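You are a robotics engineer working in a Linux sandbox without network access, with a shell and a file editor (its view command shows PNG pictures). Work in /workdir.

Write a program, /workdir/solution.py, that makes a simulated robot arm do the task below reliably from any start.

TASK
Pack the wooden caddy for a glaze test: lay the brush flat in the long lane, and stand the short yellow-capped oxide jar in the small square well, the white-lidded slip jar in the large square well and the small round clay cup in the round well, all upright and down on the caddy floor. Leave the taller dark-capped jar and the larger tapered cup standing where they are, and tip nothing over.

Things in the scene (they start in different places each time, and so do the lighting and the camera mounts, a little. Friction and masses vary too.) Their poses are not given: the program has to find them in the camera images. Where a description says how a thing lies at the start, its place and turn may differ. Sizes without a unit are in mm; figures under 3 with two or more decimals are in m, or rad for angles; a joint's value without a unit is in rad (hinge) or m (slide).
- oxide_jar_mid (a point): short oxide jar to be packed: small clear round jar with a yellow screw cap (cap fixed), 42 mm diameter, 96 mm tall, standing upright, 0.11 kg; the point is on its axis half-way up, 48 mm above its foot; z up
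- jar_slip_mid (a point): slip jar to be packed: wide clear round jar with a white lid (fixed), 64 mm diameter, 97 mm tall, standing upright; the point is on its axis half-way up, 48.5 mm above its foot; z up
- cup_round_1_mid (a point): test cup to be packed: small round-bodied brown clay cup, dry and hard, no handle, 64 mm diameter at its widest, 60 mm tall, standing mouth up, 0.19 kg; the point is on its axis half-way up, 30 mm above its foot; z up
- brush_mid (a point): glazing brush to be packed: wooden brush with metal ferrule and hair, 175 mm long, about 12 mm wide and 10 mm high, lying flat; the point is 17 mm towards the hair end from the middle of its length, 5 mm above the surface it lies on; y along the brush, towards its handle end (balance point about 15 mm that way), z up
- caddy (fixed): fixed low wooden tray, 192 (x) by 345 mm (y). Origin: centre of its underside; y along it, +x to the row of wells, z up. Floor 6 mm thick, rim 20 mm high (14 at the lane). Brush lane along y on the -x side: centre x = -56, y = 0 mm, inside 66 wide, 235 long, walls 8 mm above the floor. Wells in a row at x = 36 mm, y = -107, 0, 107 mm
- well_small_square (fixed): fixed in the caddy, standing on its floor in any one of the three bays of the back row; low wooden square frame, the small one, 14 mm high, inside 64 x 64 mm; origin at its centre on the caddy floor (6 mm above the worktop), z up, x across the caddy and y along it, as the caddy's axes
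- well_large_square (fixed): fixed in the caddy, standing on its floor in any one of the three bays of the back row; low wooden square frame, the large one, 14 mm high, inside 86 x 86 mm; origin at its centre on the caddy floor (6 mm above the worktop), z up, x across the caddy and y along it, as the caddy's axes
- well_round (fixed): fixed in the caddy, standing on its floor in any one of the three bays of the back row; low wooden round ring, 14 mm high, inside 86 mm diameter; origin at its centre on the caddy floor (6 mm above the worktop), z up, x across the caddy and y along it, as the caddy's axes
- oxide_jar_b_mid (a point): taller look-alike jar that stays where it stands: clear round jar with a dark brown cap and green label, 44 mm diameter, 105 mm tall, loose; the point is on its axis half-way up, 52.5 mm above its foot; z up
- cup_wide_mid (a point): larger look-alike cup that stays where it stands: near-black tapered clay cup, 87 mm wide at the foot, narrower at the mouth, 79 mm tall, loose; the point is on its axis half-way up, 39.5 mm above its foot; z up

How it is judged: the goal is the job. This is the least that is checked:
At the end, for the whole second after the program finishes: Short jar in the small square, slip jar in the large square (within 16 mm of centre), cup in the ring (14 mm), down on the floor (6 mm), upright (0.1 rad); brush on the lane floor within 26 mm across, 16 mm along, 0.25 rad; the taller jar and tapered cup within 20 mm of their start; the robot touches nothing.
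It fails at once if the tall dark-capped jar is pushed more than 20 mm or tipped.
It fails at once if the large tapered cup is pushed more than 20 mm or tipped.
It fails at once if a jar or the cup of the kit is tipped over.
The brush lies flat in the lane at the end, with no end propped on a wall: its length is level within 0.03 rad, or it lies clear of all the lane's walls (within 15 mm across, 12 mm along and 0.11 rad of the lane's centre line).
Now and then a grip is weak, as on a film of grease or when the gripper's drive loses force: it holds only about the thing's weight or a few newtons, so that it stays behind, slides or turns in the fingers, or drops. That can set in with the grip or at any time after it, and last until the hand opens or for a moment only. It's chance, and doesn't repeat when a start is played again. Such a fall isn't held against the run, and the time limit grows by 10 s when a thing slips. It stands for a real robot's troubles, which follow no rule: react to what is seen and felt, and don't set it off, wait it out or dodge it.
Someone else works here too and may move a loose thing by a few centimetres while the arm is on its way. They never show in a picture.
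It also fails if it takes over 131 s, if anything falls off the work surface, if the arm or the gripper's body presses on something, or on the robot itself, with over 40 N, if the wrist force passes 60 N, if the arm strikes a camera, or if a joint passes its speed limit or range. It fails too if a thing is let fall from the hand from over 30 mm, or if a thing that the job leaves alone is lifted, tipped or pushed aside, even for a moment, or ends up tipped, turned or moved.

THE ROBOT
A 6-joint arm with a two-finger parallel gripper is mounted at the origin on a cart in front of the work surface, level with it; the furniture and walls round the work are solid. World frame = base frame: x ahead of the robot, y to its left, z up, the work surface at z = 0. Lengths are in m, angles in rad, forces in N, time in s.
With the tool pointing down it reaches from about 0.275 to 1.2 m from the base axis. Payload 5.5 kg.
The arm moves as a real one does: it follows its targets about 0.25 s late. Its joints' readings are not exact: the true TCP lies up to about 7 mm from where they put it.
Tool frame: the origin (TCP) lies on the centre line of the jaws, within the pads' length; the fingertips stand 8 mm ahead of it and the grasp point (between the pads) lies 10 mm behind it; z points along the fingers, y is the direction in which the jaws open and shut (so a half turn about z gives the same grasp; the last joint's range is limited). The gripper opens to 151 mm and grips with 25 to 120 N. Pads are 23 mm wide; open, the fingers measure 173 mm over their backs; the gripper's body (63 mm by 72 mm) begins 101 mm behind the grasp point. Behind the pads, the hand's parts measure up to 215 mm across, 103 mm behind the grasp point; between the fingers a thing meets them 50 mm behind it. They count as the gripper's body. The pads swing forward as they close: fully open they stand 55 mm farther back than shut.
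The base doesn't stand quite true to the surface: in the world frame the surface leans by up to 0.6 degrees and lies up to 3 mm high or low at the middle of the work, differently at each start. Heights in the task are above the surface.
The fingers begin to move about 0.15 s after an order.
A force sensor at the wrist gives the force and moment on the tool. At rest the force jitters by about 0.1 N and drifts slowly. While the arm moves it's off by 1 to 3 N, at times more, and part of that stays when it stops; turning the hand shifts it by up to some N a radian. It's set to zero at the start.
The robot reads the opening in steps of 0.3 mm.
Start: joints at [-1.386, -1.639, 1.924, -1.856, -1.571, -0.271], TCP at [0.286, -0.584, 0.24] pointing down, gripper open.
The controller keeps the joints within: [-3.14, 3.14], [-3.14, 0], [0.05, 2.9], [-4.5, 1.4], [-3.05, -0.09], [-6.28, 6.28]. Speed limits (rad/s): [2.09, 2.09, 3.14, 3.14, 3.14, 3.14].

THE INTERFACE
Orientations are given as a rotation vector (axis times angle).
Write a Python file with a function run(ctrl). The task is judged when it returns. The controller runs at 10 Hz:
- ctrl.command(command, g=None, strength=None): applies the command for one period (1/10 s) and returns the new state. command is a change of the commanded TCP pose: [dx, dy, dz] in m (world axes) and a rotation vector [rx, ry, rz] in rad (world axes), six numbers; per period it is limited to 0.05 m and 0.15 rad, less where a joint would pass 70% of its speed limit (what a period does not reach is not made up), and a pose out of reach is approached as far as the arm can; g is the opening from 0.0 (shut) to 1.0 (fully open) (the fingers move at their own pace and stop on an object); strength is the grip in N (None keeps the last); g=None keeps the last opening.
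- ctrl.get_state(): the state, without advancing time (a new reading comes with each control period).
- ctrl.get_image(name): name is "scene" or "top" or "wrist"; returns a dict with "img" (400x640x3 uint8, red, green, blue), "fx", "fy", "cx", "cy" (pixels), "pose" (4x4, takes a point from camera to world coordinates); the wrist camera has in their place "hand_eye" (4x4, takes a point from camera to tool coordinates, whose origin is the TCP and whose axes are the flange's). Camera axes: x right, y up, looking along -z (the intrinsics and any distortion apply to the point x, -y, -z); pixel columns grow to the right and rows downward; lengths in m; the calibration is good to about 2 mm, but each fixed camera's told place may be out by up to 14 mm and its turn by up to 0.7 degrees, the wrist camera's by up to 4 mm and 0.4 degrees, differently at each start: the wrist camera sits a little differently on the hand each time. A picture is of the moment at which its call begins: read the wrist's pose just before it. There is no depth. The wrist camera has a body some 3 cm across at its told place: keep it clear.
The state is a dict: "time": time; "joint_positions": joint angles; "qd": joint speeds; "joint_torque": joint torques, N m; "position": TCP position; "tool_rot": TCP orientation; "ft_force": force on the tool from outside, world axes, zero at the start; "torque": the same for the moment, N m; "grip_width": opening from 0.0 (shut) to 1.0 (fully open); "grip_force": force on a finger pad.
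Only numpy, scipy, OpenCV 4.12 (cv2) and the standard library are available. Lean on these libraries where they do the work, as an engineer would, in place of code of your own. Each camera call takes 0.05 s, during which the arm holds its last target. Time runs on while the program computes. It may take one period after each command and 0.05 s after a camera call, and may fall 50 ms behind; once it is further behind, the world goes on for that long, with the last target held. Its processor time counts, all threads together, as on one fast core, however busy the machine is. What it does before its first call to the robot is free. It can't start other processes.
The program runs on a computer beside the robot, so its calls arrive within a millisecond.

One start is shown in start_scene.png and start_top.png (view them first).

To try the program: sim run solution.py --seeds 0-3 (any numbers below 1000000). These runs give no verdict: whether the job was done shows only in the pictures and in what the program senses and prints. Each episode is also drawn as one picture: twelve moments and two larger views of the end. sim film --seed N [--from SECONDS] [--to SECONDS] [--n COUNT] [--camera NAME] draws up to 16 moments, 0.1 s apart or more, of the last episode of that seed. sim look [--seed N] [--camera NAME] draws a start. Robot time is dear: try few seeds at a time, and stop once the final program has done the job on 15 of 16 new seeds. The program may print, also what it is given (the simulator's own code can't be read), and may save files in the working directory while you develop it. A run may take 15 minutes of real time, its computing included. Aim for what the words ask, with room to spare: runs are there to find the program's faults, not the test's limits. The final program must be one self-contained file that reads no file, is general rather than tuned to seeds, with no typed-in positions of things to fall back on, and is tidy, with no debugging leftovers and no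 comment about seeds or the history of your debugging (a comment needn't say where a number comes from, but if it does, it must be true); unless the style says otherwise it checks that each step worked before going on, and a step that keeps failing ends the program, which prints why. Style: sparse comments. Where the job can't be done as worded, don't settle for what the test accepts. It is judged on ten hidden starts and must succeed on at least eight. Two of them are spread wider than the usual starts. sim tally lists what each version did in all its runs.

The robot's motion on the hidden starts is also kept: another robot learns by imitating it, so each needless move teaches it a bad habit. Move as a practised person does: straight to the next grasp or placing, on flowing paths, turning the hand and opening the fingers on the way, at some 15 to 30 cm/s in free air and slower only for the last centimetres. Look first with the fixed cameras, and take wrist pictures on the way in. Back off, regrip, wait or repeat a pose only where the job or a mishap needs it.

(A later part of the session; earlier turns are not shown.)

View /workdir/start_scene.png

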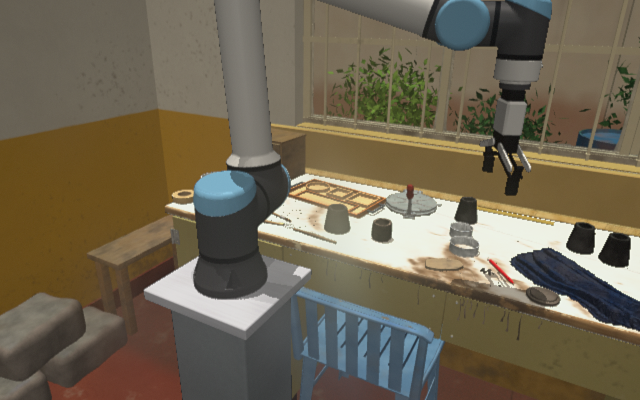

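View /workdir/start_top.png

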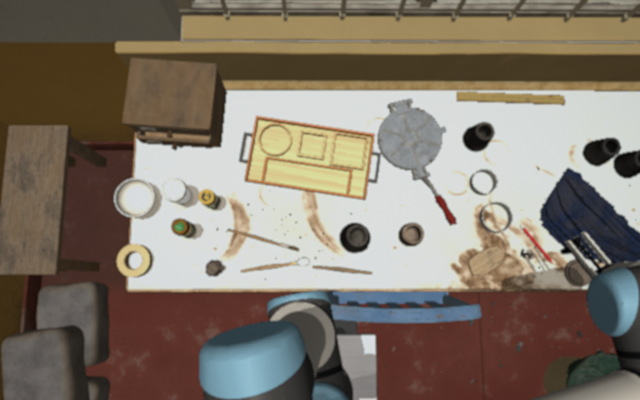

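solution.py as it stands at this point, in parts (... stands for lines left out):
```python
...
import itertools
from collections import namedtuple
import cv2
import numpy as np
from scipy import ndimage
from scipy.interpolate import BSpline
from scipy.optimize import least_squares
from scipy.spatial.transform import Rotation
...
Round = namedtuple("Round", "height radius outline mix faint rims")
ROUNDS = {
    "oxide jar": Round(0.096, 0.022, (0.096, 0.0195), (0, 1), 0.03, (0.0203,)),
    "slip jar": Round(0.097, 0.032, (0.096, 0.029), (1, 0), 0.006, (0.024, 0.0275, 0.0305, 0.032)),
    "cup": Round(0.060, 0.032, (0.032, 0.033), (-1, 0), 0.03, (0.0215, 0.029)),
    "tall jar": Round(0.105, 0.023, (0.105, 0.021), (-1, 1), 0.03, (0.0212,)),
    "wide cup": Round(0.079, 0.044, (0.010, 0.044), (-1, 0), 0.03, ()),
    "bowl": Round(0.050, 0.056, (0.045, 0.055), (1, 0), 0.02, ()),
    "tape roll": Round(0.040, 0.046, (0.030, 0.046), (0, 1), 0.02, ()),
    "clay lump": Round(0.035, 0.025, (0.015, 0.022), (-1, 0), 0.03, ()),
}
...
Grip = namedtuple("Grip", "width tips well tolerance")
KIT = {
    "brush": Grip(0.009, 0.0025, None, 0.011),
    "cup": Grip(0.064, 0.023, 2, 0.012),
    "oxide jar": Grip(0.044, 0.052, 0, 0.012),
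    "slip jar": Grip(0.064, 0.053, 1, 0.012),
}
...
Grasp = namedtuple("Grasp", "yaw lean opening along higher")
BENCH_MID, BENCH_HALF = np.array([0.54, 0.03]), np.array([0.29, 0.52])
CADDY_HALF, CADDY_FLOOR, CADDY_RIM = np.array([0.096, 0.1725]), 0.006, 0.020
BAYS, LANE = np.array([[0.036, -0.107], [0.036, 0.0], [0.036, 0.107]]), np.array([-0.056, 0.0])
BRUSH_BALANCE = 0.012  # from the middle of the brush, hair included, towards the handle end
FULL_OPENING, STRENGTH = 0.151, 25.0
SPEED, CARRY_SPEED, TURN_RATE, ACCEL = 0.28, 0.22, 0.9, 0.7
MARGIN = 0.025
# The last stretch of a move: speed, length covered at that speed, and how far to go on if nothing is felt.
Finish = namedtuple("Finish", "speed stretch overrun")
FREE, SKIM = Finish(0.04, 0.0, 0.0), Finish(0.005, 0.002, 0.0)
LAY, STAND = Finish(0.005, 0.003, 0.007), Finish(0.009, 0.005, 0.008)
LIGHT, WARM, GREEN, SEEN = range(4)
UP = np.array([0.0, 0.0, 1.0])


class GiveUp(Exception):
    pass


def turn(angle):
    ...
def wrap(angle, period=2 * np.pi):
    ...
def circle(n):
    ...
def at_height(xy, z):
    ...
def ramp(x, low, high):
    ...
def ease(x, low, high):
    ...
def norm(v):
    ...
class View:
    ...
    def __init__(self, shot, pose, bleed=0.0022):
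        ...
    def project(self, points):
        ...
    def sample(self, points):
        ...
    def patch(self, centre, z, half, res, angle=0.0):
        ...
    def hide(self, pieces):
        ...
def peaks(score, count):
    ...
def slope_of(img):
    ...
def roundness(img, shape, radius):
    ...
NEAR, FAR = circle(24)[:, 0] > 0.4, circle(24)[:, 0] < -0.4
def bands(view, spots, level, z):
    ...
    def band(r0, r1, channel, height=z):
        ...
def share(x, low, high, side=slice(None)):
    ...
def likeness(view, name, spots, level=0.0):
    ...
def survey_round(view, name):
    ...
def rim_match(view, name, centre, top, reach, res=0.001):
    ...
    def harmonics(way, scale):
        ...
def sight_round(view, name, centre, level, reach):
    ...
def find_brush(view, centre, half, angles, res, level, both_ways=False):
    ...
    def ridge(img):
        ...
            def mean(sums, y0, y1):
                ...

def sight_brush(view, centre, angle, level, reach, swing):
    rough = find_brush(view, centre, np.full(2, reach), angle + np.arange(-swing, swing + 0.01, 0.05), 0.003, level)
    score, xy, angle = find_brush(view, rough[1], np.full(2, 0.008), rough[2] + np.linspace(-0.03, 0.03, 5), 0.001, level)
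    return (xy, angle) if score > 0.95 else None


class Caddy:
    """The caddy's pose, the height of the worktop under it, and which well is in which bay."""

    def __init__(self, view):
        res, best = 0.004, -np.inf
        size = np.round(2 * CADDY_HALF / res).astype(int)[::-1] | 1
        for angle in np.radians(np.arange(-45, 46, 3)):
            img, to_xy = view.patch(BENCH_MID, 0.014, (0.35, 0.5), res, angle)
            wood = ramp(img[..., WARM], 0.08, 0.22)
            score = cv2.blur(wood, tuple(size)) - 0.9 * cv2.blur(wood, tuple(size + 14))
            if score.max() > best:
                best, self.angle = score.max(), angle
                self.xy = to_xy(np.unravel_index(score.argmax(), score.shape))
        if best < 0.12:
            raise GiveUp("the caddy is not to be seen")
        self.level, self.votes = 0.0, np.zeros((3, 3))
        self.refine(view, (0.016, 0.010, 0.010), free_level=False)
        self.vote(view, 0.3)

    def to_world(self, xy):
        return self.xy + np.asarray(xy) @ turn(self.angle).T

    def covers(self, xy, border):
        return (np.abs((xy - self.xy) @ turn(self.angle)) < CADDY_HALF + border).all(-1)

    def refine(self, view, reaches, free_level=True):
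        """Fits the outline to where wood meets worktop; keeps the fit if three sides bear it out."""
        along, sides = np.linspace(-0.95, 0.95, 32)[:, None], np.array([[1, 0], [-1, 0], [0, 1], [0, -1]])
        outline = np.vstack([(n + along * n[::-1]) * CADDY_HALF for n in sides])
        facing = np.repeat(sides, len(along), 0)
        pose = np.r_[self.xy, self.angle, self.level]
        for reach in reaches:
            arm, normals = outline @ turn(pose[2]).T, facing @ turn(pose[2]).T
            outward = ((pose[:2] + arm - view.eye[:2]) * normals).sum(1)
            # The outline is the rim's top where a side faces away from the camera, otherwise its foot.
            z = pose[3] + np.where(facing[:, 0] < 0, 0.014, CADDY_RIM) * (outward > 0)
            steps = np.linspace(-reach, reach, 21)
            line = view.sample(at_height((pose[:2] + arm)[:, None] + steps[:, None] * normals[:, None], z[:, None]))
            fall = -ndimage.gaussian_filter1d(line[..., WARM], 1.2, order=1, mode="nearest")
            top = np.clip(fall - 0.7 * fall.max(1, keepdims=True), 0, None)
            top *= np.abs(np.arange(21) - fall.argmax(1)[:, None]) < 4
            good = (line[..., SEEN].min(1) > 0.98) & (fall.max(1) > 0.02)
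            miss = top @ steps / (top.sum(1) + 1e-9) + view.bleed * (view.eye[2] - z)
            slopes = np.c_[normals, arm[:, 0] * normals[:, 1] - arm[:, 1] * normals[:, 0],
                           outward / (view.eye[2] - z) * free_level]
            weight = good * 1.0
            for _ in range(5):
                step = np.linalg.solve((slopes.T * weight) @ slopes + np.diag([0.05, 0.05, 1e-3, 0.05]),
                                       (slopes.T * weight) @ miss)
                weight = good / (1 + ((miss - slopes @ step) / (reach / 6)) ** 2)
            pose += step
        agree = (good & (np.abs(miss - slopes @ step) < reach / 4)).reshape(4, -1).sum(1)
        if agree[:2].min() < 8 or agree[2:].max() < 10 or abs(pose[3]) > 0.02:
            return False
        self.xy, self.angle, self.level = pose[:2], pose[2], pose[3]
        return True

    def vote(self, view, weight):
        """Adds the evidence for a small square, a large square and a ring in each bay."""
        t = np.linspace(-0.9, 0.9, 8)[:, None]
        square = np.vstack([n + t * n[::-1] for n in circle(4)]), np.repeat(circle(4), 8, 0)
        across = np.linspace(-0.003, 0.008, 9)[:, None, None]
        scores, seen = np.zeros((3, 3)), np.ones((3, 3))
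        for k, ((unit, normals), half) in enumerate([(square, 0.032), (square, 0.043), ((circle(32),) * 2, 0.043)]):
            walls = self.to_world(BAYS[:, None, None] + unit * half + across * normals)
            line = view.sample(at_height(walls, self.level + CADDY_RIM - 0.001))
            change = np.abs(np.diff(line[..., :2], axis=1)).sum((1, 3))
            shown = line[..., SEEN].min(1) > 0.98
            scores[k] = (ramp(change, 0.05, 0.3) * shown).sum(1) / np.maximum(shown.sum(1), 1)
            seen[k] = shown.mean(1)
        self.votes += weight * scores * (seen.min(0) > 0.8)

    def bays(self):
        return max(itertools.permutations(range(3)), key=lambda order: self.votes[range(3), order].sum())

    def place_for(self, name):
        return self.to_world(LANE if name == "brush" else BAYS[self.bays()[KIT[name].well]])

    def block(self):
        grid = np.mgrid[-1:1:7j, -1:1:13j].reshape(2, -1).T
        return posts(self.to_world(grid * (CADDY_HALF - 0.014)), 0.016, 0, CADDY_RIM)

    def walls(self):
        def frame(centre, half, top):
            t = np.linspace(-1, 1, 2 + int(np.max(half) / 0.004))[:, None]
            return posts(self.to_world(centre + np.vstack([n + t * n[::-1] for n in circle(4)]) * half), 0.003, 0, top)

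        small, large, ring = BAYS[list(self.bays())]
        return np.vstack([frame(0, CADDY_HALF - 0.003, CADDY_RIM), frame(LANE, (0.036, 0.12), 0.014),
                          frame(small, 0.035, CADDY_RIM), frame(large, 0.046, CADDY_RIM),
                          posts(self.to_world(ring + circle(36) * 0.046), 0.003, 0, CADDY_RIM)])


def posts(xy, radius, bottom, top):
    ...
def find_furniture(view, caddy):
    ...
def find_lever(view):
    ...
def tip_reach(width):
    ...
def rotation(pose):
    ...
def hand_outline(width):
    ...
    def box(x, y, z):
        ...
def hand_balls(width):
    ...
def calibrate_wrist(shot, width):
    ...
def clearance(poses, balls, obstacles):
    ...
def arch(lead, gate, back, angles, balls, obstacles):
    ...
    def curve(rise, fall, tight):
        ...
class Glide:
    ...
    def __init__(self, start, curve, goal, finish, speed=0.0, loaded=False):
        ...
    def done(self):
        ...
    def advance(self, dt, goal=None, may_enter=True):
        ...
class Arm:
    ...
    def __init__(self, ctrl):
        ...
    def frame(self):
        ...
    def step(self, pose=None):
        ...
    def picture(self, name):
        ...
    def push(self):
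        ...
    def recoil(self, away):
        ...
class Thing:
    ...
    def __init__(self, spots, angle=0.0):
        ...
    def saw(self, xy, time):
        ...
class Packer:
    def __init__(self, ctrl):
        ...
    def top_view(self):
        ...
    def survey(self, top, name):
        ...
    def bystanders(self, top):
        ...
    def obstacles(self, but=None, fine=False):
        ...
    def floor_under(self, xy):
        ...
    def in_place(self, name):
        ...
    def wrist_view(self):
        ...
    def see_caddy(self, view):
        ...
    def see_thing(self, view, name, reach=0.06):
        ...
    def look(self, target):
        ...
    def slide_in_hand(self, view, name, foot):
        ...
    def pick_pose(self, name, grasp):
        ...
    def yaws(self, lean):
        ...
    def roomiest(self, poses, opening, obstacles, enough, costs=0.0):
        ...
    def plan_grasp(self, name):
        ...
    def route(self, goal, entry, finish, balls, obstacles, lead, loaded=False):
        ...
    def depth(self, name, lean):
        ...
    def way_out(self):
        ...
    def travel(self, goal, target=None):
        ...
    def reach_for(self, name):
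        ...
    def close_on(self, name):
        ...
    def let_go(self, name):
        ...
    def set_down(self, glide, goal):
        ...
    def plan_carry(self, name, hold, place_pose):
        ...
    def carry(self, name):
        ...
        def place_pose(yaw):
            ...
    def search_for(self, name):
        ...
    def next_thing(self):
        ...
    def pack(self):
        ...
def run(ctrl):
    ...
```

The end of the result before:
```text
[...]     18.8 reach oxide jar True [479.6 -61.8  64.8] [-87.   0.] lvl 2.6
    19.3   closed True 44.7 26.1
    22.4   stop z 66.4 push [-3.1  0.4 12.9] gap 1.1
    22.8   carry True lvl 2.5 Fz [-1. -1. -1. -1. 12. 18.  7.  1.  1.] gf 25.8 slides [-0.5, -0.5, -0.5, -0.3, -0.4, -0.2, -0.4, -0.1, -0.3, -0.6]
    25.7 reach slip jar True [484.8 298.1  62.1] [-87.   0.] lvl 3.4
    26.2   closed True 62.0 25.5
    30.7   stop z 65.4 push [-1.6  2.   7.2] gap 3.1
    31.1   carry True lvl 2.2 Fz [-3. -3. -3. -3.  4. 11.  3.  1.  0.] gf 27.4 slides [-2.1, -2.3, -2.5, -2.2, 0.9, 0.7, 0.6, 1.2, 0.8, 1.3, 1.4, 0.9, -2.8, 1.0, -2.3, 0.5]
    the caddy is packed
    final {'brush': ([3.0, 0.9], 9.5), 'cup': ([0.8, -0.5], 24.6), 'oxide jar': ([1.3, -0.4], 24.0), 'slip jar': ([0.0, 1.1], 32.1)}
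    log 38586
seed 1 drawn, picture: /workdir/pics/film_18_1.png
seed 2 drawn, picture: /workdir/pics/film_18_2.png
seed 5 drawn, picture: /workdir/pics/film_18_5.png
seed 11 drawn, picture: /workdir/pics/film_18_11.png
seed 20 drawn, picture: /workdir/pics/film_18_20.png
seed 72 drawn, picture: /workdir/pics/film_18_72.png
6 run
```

```bash
cd /workdir/dev; cat > rl.py <<'E'
import sys;sys.path.insert(0,'..')
import pickle,glob
from solution import *
np.set_printoptions(precision=4,suppress=True,linewidth=200)
def load(k):
    d=pickle.load(open('../data/run_%d.pkl'%k,'rb'));d['im']=[]
    for f in sorted(glob.glob('../data/im_%d_*.pkl'%k)): d['im']+=pickle.load(open(f,'rb'))
    return d
def frame(s):
    P=np.eye(4);P[:3,:3]=Rotation.from_rotvec(s['tool_rot']).as_matrix();P[:3,3]=s['position'];return P
def wv(s,im,he,bleed=.0012):
    P=frame(s);v=View(im,P@he,bleed);v.hide([p@P[:3,:3].T+P[:3,3] for p in hand_outline(s['grip_width']*.151)]);return v
def yaw(s): P=frame(s);return np.degrees(np.arctan2(P[1,0],P[0,0]))
def sheet(ims,n,f='../data/a.png'):
    ims=ims+[ims[0]*0]*(-len(ims)%n);cv2.imwrite(f,np.vstack([np.hstack(ims[i:i+n]) for i in range(0,len(ims),n)]))
E
cat > t21.py <<'E'
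from rl import *
d=load(int(sys.argv[1]));c=Caddy(View(d['im'][1][2],d['im'][1][2]['pose']));first=True
print((d['he']-d['im'][0][2]['hand_eye'])[:3,3])
for n,s,im in d['im'][2:]:
    if n!='wrist':continue
    if c.refine(wv(s,im,d['he']),(.035,.02,.01,.006) if first else (.01,.006)):
        first=False;print('%.1f'%s['time'],(s['position']*1000).round(),round(yaw(s)),round(s['grip_width']*151),'|',(c.xy*1000).round(1),round(np.degrees(c.angle),2),round(c.level*1000,1))
E
python3 t21.py 70562; cd ..; sim film --seed 11 --from 40.5 --to 42.7 --n 12 --camera scene;sim film --seed 11 --from 40.5 --to 42.7 --n 12 --camera wrist
```

```text
[ 0.0033 -0.0038 -0.0012]
1.2 [ 306. -498.  251.] -66 65 | [628.6  47.8] -9.29 -9.9
1.4 [ 321. -433.  239.] -68 29 | [628.6  48. ] -9.24 -10.8
1.7 [ 337. -368.  221.] -71 29 | [629.9  48. ] -9.47 -12.5
1.9 [ 355. -303.  201.] -75 29 | [629.8  44.8] -9.5 -10.5
2.9 [427. -49. 110.] -102 29 | [626.8  39.1] -9.41 -3.1
3.1 [436. -14.  90.] -103 29 | [625.6  37.9] -9.28 -2.0
3.2 [442.  10.  71.] -104 29 | [625.1  36.9] -9.18 -1.5
5.8 [443.  26.  24.] -105 7 | [626.2  35.2] -9.32 -0.3
6.0 [454.  29.  45.] -105 7 | [628.7  34.9] -9.27 -2.8
6.3 [494.  37.  61.] -103 7 | [626.8  36.6] -8.89 -0.9
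9.4 [567. 119. 108.] -111 71 | [622.8  38.3] -9.75 0.6
9.7 [561. 168. 119.] -123 90 | [623.   39.1] -9.95 -1.9
9.9 [555. 220. 119.] -136 90 | [623.7  38.7] -9.98 -4.4
10.2 [547. 288. 103.] -147 90 | [625.1  38.1] -9.62 -5.0
13.2 [539. 320.  65.] -149 80 | [625.9  36.2] -9.51 -1.4
13.4 [540. 320. 119.] -149 80 | [625.9  36.3] -9.52 -2.3
13.7 [539. 320. 167.] -149 80 | [624.5  37. ] -9.51 -1.6
13.9 [539. 320. 191.] -149 80 | [624.3  37.2] -9.5 -2.1
14.2 [539. 319. 200.] -149 74 | [624.3  37. ] -9.51 -2.2
14.4 [542. 300. 201.] -148 34 | [625.7  36. ] -9.33 -3.6
14.7 [550. 258. 182.] -141 29 | [627.   36.3] -9.07 -4.8
14.9 [557. 213. 156.] -131 29 | [625.5  35.2] -9.11 -3.0
23.2 [566. 110. 107.] -111 71 | [623.   38.5] -9.78 0.5
23.5 [560. 152. 118.] -124 90 | [623.4  39.3] -9.88 -1.7
23.7 [555. 193. 121.] -136 90 | [624.1  39.1] -9.82 -3.8
24.0 [548. 240. 117.] -149 90 | [625.2  38.6] -9.78 -6.1
25.5 [538. 322.  19.] -159 62 | [624.3  36.4] -9.58 -0.3
25.6 [538. 322.  19.] -159 62 | [624.3  36.3] -9.58 -0.2
25.8 [537. 322.  22.] -159 62 | [624.5  36.3] -9.57 -0.1
25.9 [538. 322.  29.] -159 62 | [624.8  36.2] -9.56 -0.3
26.1 [538. 321.  39.] -159 62 | [625.1  35.7] -9.54 -0.5
26.2 [542. 312.  50.] -159 62 | [626.   34.7] -9.51 -1.4
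26.4 [551. 292.  60.] -159 62 | [626.8  34.2] -9.44 -2.1
27.1 [615. 141.  78.] -152 62 | [625.6  34.7] -9.26 -1.5
27.4 [637.  91.  77.] -150 62 | [625.   34.6] -9.32 -0.9
27.6 [654.  48.  69.] -149 62 | [624.4  35.7] -9.38 0.2
30.1 [660.  30.  28.] -149 80 | [623.9  36.8] -9.38 1.5
30.3 [660.  30.  45.] -149 80 | [623.8  36.8] -9.4 2.0
30.6 [655.  36.  74.] -149 80 | [623.2  37.6] -9.39 1.8
30.8 [628.  67.  97.] -148 70 | [622.5  38.4] -9.33 -0.1
31.1 [586. 115. 113.] -144 70 | [623.   38.7] -9.29 -1.1
31.2 [559. 146. 119.] -142 70 | [623.4  38.7] -9.51 -0.7
31.4 [532. 175. 122.] -141 70 | [624.1  38.5] -9.44 -2.1
32.7 [484. 219.  56.] -139 47 | [625.3  37.2] -9.48 -0.5
32.9 [483. 219.  56.] -139 47 | [625.6  37.2] -9.47 -0.5
33.0 [483. 219.  59.] -139 47 | [625.6  37.2] -9.48 -0.3
33.2 [483. 219.  66.] -139 47 | [625.9  37.2] -9.48 -0.4
33.9 [523. 148. 120.] -139 47 | [627.   33.9] -9.32 -2.0
34.1 [549. 101. 135.] -139 47 | [626.   35.1] -9.5 -0.8
34.4 [576.  52. 147.] -139 47 | [625.4  34.9] -9.4 -1.5
34.6 [601.   4. 153.] -139 47 | [624.9  35.3] -9.39 -0.8
34.9 [626. -41. 143.] -139 47 | [624.6  35.4] -9.36 -1.7
36.8 [643. -76.  66.] -139 63 | [624.   36.4] -9.33 1.5
37.0 [643. -76.  83.] -139 63 | [623.8  36.5] -9.33 1.9
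37.3 [639. -80. 114.] -139 63 | [623.2  36.3] -9.33 1.9
37.5 [ 615. -101.  140.] -136 90 | [622.3  36.6] -9.22 0.2
37.8 [ 584. -128.  159.] -126 90 | [621.8  37.8] -9.09 -1.9
38.8 [ 501. -199.  195.] -76 90 | [620.4  39.6] -8.33 -4.6
39.3 [ 466. -233.  205.] -50 90 | [621.1  39.6] -8.47 -5.7
39.5 [ 450. -249.  208.] -37 90 | [621.1  39.8] -8.53 -6.6
39.8 [ 429. -268.  209.] -25 90 | [621.3  40. ] -8.61 -7.9
40.0 [ 405. -294.  201.] -12 90 | [622.6  40.4] -8.83 -10.0
picture: /workdir/pics/part_3_11.png
picture: /workdir/pics/part_4_11.png
```

View /workdir/pics/part_3_11.png

View /workdir/pics/part_4_11.png

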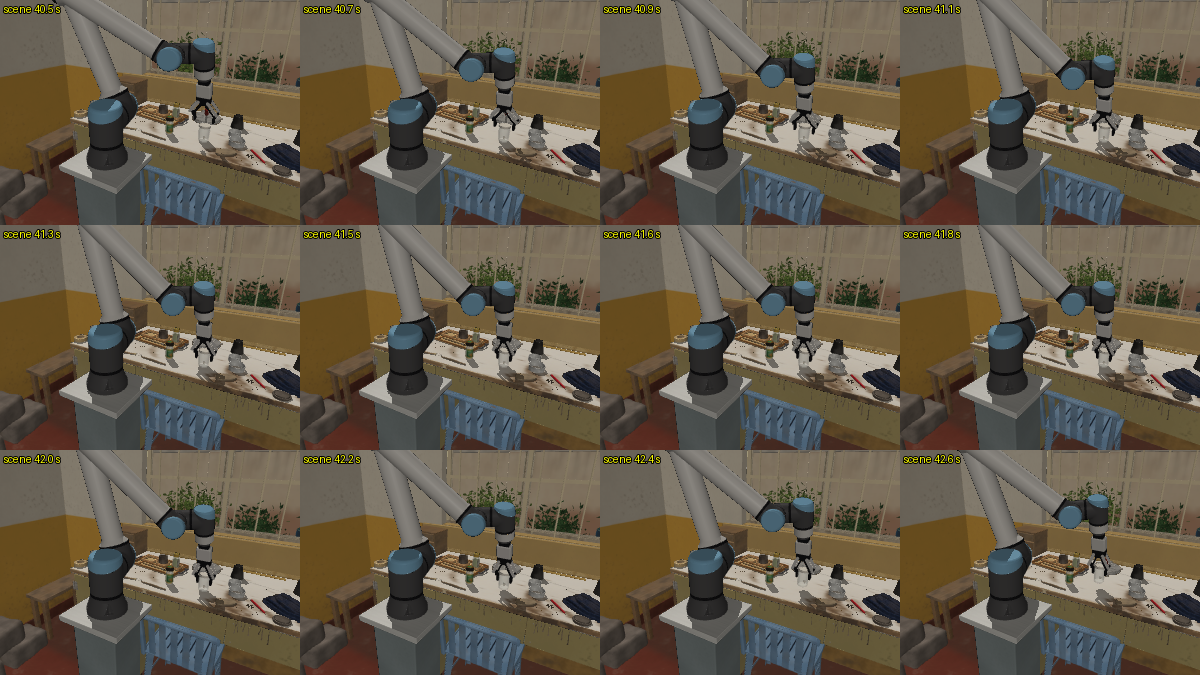

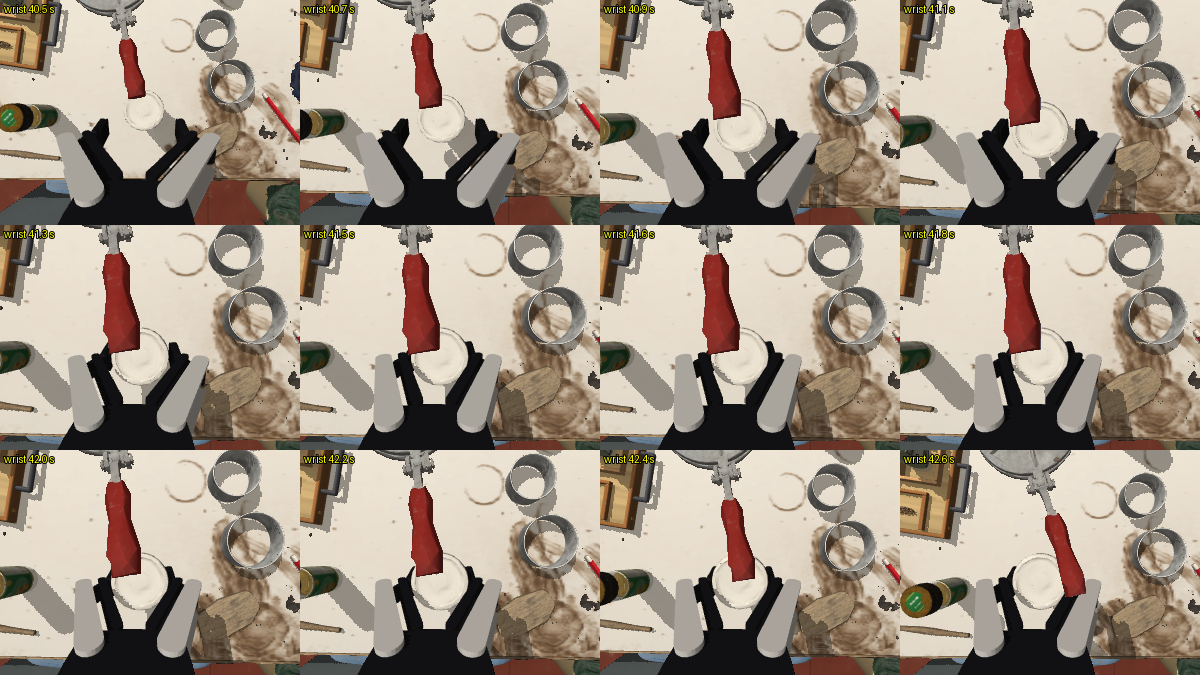

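```bash
cd /workdir/dev; cat > t22.py <<'E'
from rl import *
ims=[]
for k in (77322,70562):
    d=load(k);prev={}
    for e in d['ev']:
        if e[1]!='look':continue
        for n in ('brush','slip jar'):
            xy,a,t=e[2][n]
            if t>0 and (n not in prev or t!=prev[n][2]):
                jump=n not in prev or norm(xy-prev[n][0])>.005
                if jump or n=='brush' and 8<t<14: print(k,round(t,1),n,xy,round(a,3),e[4][1].round(3))
                if jump and len(ims)<12:
                    _,s,im=[x for x in d['im'] if x[1]['time']<=e[0]+1e-6][-1];v=wv(s,im,d['he']);o=im['img'][...,::-1].copy()
                    P=at_height(xy+circle(24)*.032,.097) if n!='brush' else at_height(xy+np.outer([-.101,-.073,-.049,.101],turn(a)[:,1]),.01)
                    for p in v.project(P): cv2.circle(o,tuple(p.round().astype(int)),2,(255,0,0),-1)
                    cv2.putText(o,'%.1f %s'%(t,n),(5,20),0,.7,(0,255,0),2);ims.append(o)
                prev[n]=(xy,a,t)
sheet(ims,3)
E
python3 t22.py
```

View /workdir/data/a.png

```text
77322 1.7 slip jar [ 0.5259 -0.4145] 0.0 -0.148
77322 2.0 slip jar [ 0.5271 -0.4018] 0.0 -0.146
77322 3.1 brush [0.4417 0.0726] -0.02 -0.142
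77322 8.7 brush [0.5823 0.0414] -0.15 -0.15
77322 9.0 brush [0.5823 0.0414] -0.165 -0.15
77322 9.2 brush [0.5804 0.0424] -0.13 -0.15
77322 9.5 brush [0.5818 0.0502] -0.165 -0.146
77322 22.0 brush [0.5824 0.042 ] -0.18 -0.145
77322 32.2 slip jar [ 0.5589 -0.4611] 0.0 -0.145
77322 32.3 slip jar [ 0.5577 -0.4699] 0.0 -0.145
77322 32.6 slip jar [ 0.557  -0.4852] 0.0 -0.145
77322 32.9 slip jar [ 0.5602 -0.4943] 0.0 -0.145
77322 35.5 slip jar [ 0.5592 -0.5137] 0.0 -0.145
77322 36.0 slip jar [ 0.5617 -0.5066] 0.0 -0.145
77322 39.9 slip jar [ 0.5601 -0.5138] 0.0 -0.145
77322 40.4 slip jar [ 0.5623 -0.5076] 0.0 -0.145
77322 44.2 slip jar [ 0.5605 -0.5146] 0.0 -0.145
77322 44.7 slip jar [ 0.5626 -0.5068] 0.0 -0.145
77322 48.6 slip jar [ 0.5603 -0.514 ] 0.0 -0.145
77322 49.1 slip jar [ 0.5615 -0.5068] 0.0 -0.145
70562 1.7 slip jar [ 0.4169 -0.3285] 0.0 -0.165
70562 2.9 brush [0.441  0.0171] -0.279 -0.164
70562 8.7 brush [0.5701 0.0435] -0.175 -0.155
70562 8.9 brush [0.5701 0.0435] -0.175 -0.155
70562 9.2 brush [0.5688 0.0445] -0.16 -0.155
70562 9.4 brush [0.5684 0.046 ] -0.18 -0.17
70562 9.7 brush [0.5715 0.073 ] -0.215 -0.174
70562 10.1 brush [0.5728 0.0788] -0.2 -0.174
70562 10.2 brush [0.5736 0.0794] -0.2 -0.168
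70562 14.7 brush [0.5721 0.045 ] -0.17 -0.158
70562 38.8 slip jar [ 0.4143 -0.3368] 0.0 -0.145
70562 39.0 slip jar [ 0.4202 -0.3327] 0.0 -0.145
70562 39.5 slip jar [ 0.4139 -0.3356] 0.0 -0.149
```

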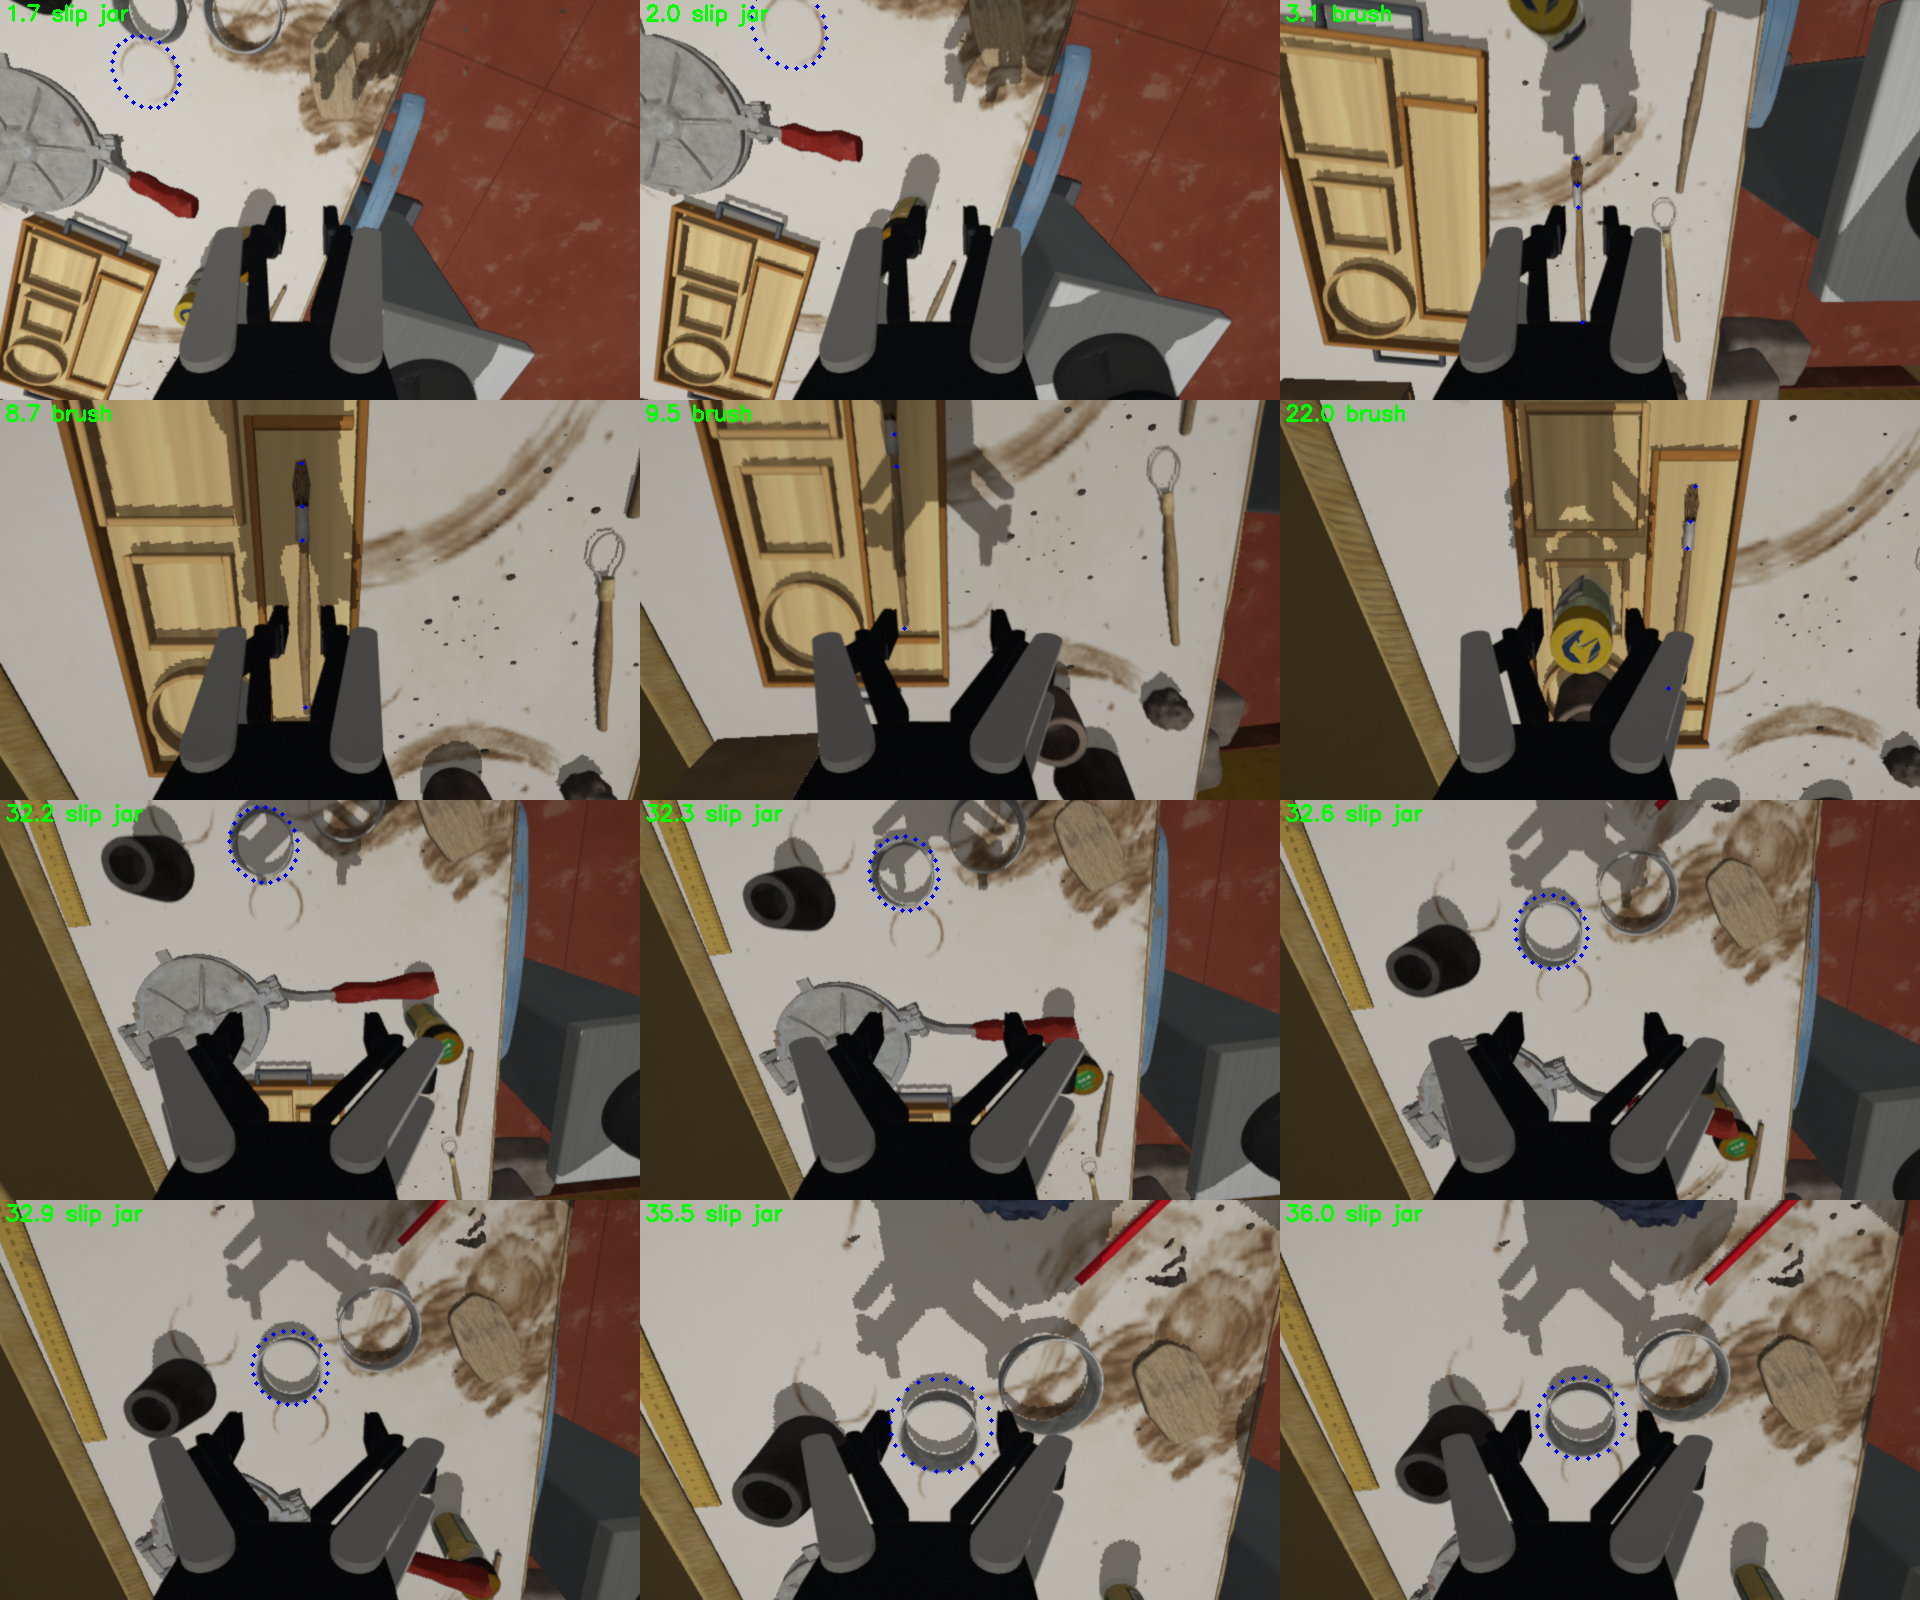

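```bash
cd /workdir; python3 - <<'E'
s=open('solution.py').read()
def rep(a,b,n=1):
    global s
    assert s.count(a)==n,(a,s.count(a));s=s.replace(a,b)
a=s.index('class Caddy:');b=s.index('    def vote(self')
s=s[:a]+'''class Caddy:
    """The caddy's pose and which well is in which bay.

    A Kalman filter fits its outline in every picture. The state is x, y, turn, the worktop's height
    and its two slopes, and a rotation of the wrist camera about the fingertips.
    """
    SPREAD = np.array([0.02, 0.02, 0.02, 0.005, 0.006, 0.006, 0.006, 0.006, 0.006])
    DRIFT = np.array([4e-4, 4e-4, 5e-4, 2e-4, 0, 0, 2e-4, 2e-4, 2e-4])

    def __init__(self, top):
        res, best = 0.004, -np.inf
        size = np.round(2 * CADDY_HALF / res).astype(int)[::-1] | 1
        for angle in np.radians(np.arange(-45, 46, 3)):
            img, to_xy = top.patch(BENCH_MID, 0.014, (0.35, 0.5), res, angle)
            wood = ramp(img[..., WARM], 0.08, 0.22)
            score = cv2.blur(wood, tuple(size)) - 0.9 * cv2.blur(wood, tuple(size + 14))
            if score.max() > best:
                best = score.max()
                self.state = np.r_[to_xy(np.unravel_index(score.argmax(), score.shape)), angle, np.zeros(6)]
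        if best < 0.12:
            raise GiveUp("the caddy is not to be seen")
        self.covariance = np.diag(np.r_[self.SPREAD[:3], np.full(6, 1e-6)] ** 2)
        self.refine(top, (0.016, 0.010, 0.010), np.eye(4))
        self.covariance, self.votes = np.diag(self.SPREAD ** 2), np.zeros((3, 3))
        self.vote(top, 0.3)

    xy = property(lambda self: self.state[:2])
    angle = property(lambda self: self.state[2])
    level = property(lambda self: self.state[3])

    def to_world(self, xy):
        return self.xy + np.asarray(xy) @ turn(self.angle).T

    def to_local(self, xy):
        return (xy - self.xy) @ turn(self.angle)

    def covers(self, xy, border):
        return (np.abs(self.to_local(xy)) < CADDY_HALF + border).all(-1)

    def worktop(self, xy):
        return self.level + (xy - self.xy) @ self.state[4:6]

    def camera_turn(self):
        turned = np.eye(4)
        turned[:3, :3] = Rotation.from_rotvec(self.state[6:]).as_matrix()
        turned[:3, 3] = OPEN_TIPS - turned[:3, :3] @ OPEN_TIPS
        return turned

    def refine(self, view, reaches, tool):
        """Fits the outline to where wood meets worktop; keeps the fit if three sides bear it out."""
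        along, sides = np.linspace(-0.95, 0.95, 32)[:, None], np.array([[1, 0], [-1, 0], [0, 1], [0, -1]])
        outline = np.vstack([(n + along * n[::-1]) * CADDY_HALF for n in sides])
        facing = np.repeat(sides, len(along), 0)
        axes, pivot = tool[:3, :3], tool[:3, 3] + tool[:3, :3] @ OPEN_TIPS
        prior, state = np.linalg.inv(self.covariance + np.diag(self.DRIFT ** 2)), self.state.copy()
        for reach in reaches:
            arm, normals = outline @ turn(state[2]).T, facing @ turn(state[2]).T
            outward = ((state[:2] + arm - view.eye[:2]) * normals).sum(1)
            # The outline is the rim's top where a side faces away from the camera, otherwise its foot.
            z = state[3] + arm @ state[4:6] + np.where(facing[:, 0] < 0, 0.014, CADDY_RIM) * (outward > 0)
            points = at_height(state[:2] + arm, z)
            points -= np.cross(axes @ (state - self.state)[6:], points - pivot)
            steps = np.linspace(-reach, reach, 21)
            line = view.sample(points[:, None] + steps[:, None] * at_height(normals, 0)[:, None])
            fall = -ndimage.gaussian_filter1d(line[..., WARM], 1.2, order=1, mode="nearest")
            top = np.clip(fall - 0.7 * fall.max(1, keepdims=True), 0, None)
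            top *= np.abs(np.arange(21) - fall.argmax(1)[:, None]) < 4
            good = (line[..., SEEN].min(1) > 0.98) & (fall.max(1) > 0.02)
            distance = norm(points - view.eye)
            miss = top @ steps / (top.sum(1) + 1e-9) + view.bleed * distance
            moves = at_height(normals, outward / (view.eye[2] - z))
            slopes = np.c_[normals, arm[:, 0] * normals[:, 1] - arm[:, 1] * normals[:, 0],
                           moves[:, 2], moves[:, 2:] * arm, np.cross(moves, points - pivot) @ axes]
            trust = good / (0.0008 * (distance / 0.3) ** 2 * norm(moves)) ** 2
            weight = trust
            for _ in range(5):
                information = prior + (slopes.T * weight) @ slopes
                step = np.linalg.solve(information, (slopes.T * weight) @ miss - prior @ (state - self.state))
                weight = trust / (1 + ((miss - slopes @ step) / (reach / 6)) ** 2)
            state += step
        agree = (good & (np.abs(miss - slopes @ step) < reach / 4)).reshape(4, -1).sum(1)
        if agree[:2].min() < 6 or agree[2:].max() < 8:
            return False
        self.state, self.covariance = state, np.linalg.inv(information)
        return True

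'''+s[b:]
rep("UP = np.array([0.0, 0.0, 1.0])","UP, OPEN_TIPS = np.array([0.0, 0.0, 1.0]), np.array([0.0115, 0.0, -0.048])")
open('solution.py','w').write(s)
E
cd dev; cat > t23.py <<'E'
from rl import *
import solution
KS=(45348,77322,30601,70562,81080,38586)
D={k:load(k) for k in KS}
def events(d):
    st=d['st'];out=[];pick=None
    for i in range(1,len(st)):
        if st[i][1]==0 and st[i-1][1]>0: pick=st[min(i+3,len(st)-1)][2]
        if st[i][1]>0 and st[i-1][1]==0 and norm(st[i][2]['position']-pick['position'])>.1:
            j=max(range(i-3,i+1),key=lambda j:st[j][2]['ft_force'][2]);out.append((pick,st[i-2][2]))
    return out
def ev(bleed,k1=0,df=0,verbose=False):
    E=[]
    for k,d in D.items():
        c=Caddy(View(d['im'][1][2],d['im'][1][2]['pose']));first=True;H=[];he=d['he']
        for n,s,im in d['im'][2:]:
            if n!='wrist':continue
            im=dict(im);im['fx']*=1+df;im['fy']*=1+df
            if c.refine(wv(s,im,c.camera_turn()@he,bleed),(.035,.02,.01,.006) if first else (.01,.006),frame(s)):
                first=False;H.append((s['time'],c.state.copy()))
                if verbose==k: print('%.1f'%s['time'],(s['position']*1000).round(),round(yaw(s)),(c.state*1000).round(1))
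        def lv(s):
            x=[h for t,h in H if t<=s['time']][-1];return x[3]+(s['position'][:2]-x[:2])@x[4:6]
        e=[(b['position'][2]-lv(b)-.006)-(a['position'][2]-lv(a)) for a,b in events(d)];E+=e
        if verbose: print(k,(np.array(e)*1000).round(1),(c.state*1000).round(1))
    print(bleed,df,np.mean(E)*1000,np.std(E)*1000)
ev(.0012,verbose=70562)
for b in (0,.0024): ev(b)
for df in (-.004,.004): ev(.0012,df=df)
E
python3 t23.py
```

```text
45348 [-0.7 -1.1 -0.3 -0.4] [587.3  97.  149.8   2.5  -5.9  -0.6  -3.   -0.7   1. ]
77322 [1.1 1.6 1.6] [ 633.8   30.8 -139.8    2.3   -0.1    6.6    2.7   -0.8   -5.1]
30601 [ 0.5 -0.2  1.3  1.4] [639.9  51.8 -73.8   1.8   1.3   6.9   0.5  -0.2  -5.5]
1.4 [ 321. -433.  239.] -68 [ 624.6   42.1 -160.9   -2.5   -0.7   -0.     1.5   -1.1   -1.2]
1.7 [ 337. -368.  221.] -71 [ 626.    42.3 -162.3   -3.1   -1.2   -0.7    2.2   -1.3   -0.3]
1.9 [ 355. -303.  201.] -75 [ 627.6   40.5 -165.3   -3.5   -2.4   -2.     2.2   -0.1    2.5]
2.9 [427. -49. 110.] -102 [ 626.6   38.5 -167.5   -1.4   -3.5   -3.3    2.6    0.2    2.2]
3.1 [436. -14.  90.] -103 [ 626.    37.7 -166.3   -0.2   -5.3   -3.5    4.1    0.4    0.9]
3.2 [442.  10.  71.] -104 [ 625.6   36.8 -164.5    0.7   -6.3   -4.6    6.2    1.9   -0.7]
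6.0 [454.  29.  45.] -105 [ 627.4   35.9 -164.2    2.1   -8.3   -5.4    9.3    1.5   -1. ]
6.3 [494.  37.  61.] -103 [ 628.4   35.6 -162.6   -0.    -5.3   -6.1    7.6    5.7   -0.5]
9.4 [567. 119. 108.] -111 [ 626.3   37.1 -154.     2.6   -5.6  -10.1   16.7    7.7   -8.9]
9.7 [561. 168. 119.] -123 [ 626.    36.7 -153.9    2.4   -4.7  -10.5   17.1    8.4   -9.5]
9.9 [555. 220. 119.] -136 [ 626.    36.4 -154.1    2.3   -4.8  -10.5   17.5    8.8   -9.7]
10.1 [551. 256. 114.] -143 [ 626.3   36.4 -154.4    2.3   -5.   -10.6   17.7    8.8   -9.6]
10.2 [547. 288. 103.] -147 [ 626.6   36.4 -154.9    2.3   -5.7  -10.3   17.6    8.4   -9.2]
14.7 [550. 258. 182.] -141 [ 627.3   35.5 -155.5    2.    -6.8   -9.5   15.2    7.6   -9. ]
23.2 [566. 110. 107.] -111 [ 625.1   36.1 -158.8    2.7   -9.6   -7.8   14.1    6.9   -6.9]
23.5 [560. 152. 118.] -124 [ 625.    36.2 -158.9    2.6   -8.9   -7.9   14.5    7.4   -7.2]
23.7 [555. 193. 121.] -136 [ 625.    36.  -158.9    2.5   -8.7   -7.9   14.7    7.6   -7.3]
24.0 [548. 240. 117.] -149 [ 625.    36.4 -159.1    2.3   -8.9   -7.7   14.7    7.2   -7.2]
24.1 [544. 273. 107.] -155 [ 625.2   36.4 -159.2    2.2   -9.6   -7.2   14.5    6.5   -6.9]
26.4 [551. 292.  60.] -159 [ 626.6   34.7 -160.3    3.1  -10.6   -5.6   15.     5.    -6.1]
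27.1 [615. 141.  78.] -152 [ 626.    33.4 -160.9    2.2  -10.2   -5.8   13.5    4.9   -4.2]
27.4 [637.  91.  77.] -150 [ 625.5   33.3 -160.4    1.6   -9.9   -5.5   12.4    5.    -3.3]
27.6 [654.  48.  69.] -149 [ 624.8   33.8 -160.6    1.    -9.4   -5.8   11.2    5.3   -2.9]
30.1 [660.  30.  28.] -149 [ 624.2   35.  -160.3    1.4   -8.6   -7.    11.1    6.2   -3. ]
30.3 [660.  30.  45.] -149 [ 624.    35.  -160.1    1.7   -7.7   -8.1   11.5    7.    -3.1]
30.6 [655.  36.  74.] -149 [ 623.4   35.5 -159.9    1.8   -7.1   -8.8   11.7    7.4   -3.2]
30.8 [628.  67.  97.] -148 [ 622.8   36.  -159.6    1.4   -6.4   -9.6   12.7    7.8   -3.2]
31.1 [586. 115. 113.] -144 [ 623.2   36.3 -159.8    1.2   -6.3   -9.8   13.     7.9   -2.9]
31.2 [559. 146. 119.] -142 [ 623.7   36.4 -160.1    1.4   -6.7   -9.4   12.5    7.7   -2.6]
31.4 [532. 175. 122.] -141 [ 624.2   36.2 -160.3    1.3   -6.8   -9.3   12.5    7.6   -2.5]
34.1 [549. 101. 135.] -139 [ 625.9   34.6 -159.     1.7   -7.5   -9.5   12.3    7.8   -3.5]
34.4 [576.  52. 147.] -139 [ 625.8   33.6 -159.6    1.5   -7.5   -9.    12.     7.3   -3.2]
34.6 [601.   4. 153.] -139 [ 625.4   33.3 -160.3    1.1   -7.4   -8.4   11.4    6.7   -2.8]
34.9 [626. -41. 143.] -139 [ 625.2   33.5 -160.9    0.8   -7.6   -8.    10.8    6.2   -2.7]
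35.1 [639. -68. 111.] -139 [ 624.6   34.3 -161.5    0.4   -8.    -7.3    9.9    5.5   -2.5]
36.8 [643. -76.  66.] -139 [ 624.2   35.  -161.4    0.5   -8.    -7.5    9.6    5.6   -2.5]
37.0 [643. -76.  83.] -139 [ 624.    35.  -161.3    0.7   -7.9   -7.8    9.7    5.7   -2.5]
37.3 [639. -80. 114.] -139 [ 623.5   34.6 -161.3    0.7   -7.6   -7.7    9.7    5.4   -2.4]
37.5 [ 615. -101.  140.] -136 [ 623.    34.4 -161.3    0.6   -7.3   -7.4    9.7    4.9   -2.2]
37.8 [ 584. -128.  159.] -126 [ 622.9   34.9 -161.1    0.5   -7.3   -7.5    9.7    5.    -1.9]
38.8 [ 501. -199.  195.] -76 [ 623.    35.5 -161.1    0.6   -8.    -6.9    8.6    5.1   -1.7]
39.3 [ 466. -233.  205.] -50 [ 622.6   36.2 -161.2    0.6   -8.4   -6.5    7.7    5.3   -1.3]
39.5 [ 450. -249.  208.] -37 [ 622.3   36.8 -161.3    0.6   -8.5   -6.3    7.2    5.3   -1. ]
70562 [2.8 1.9 1.8] [ 622.3   36.8 -161.3    0.6   -8.5   -6.3    7.2    5.3   -1. ]
81080 [2.4 1.8 2. ] [592.8  47.3   2.5   4.5   3.9  -3.5  -4.4   0.6   2.3]
38586 [4.5 2.5 1.2 1.4] [ 645.3   14.6 -134.8    2.5   -2.9   -1.2   -2.2   -6.8    4.1]
0.0012 0 1.2802665034581824 1.2839791325183658
0 0 1.9595876003172388 1.550941416599918
0.0024 0 0.6409750531807996 1.1356760322180188
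0.0012 -0.004 1.253300069622546 1.3492566074536496
0.0012 0.004 1.3106253009735938 1.2306830919318958
```

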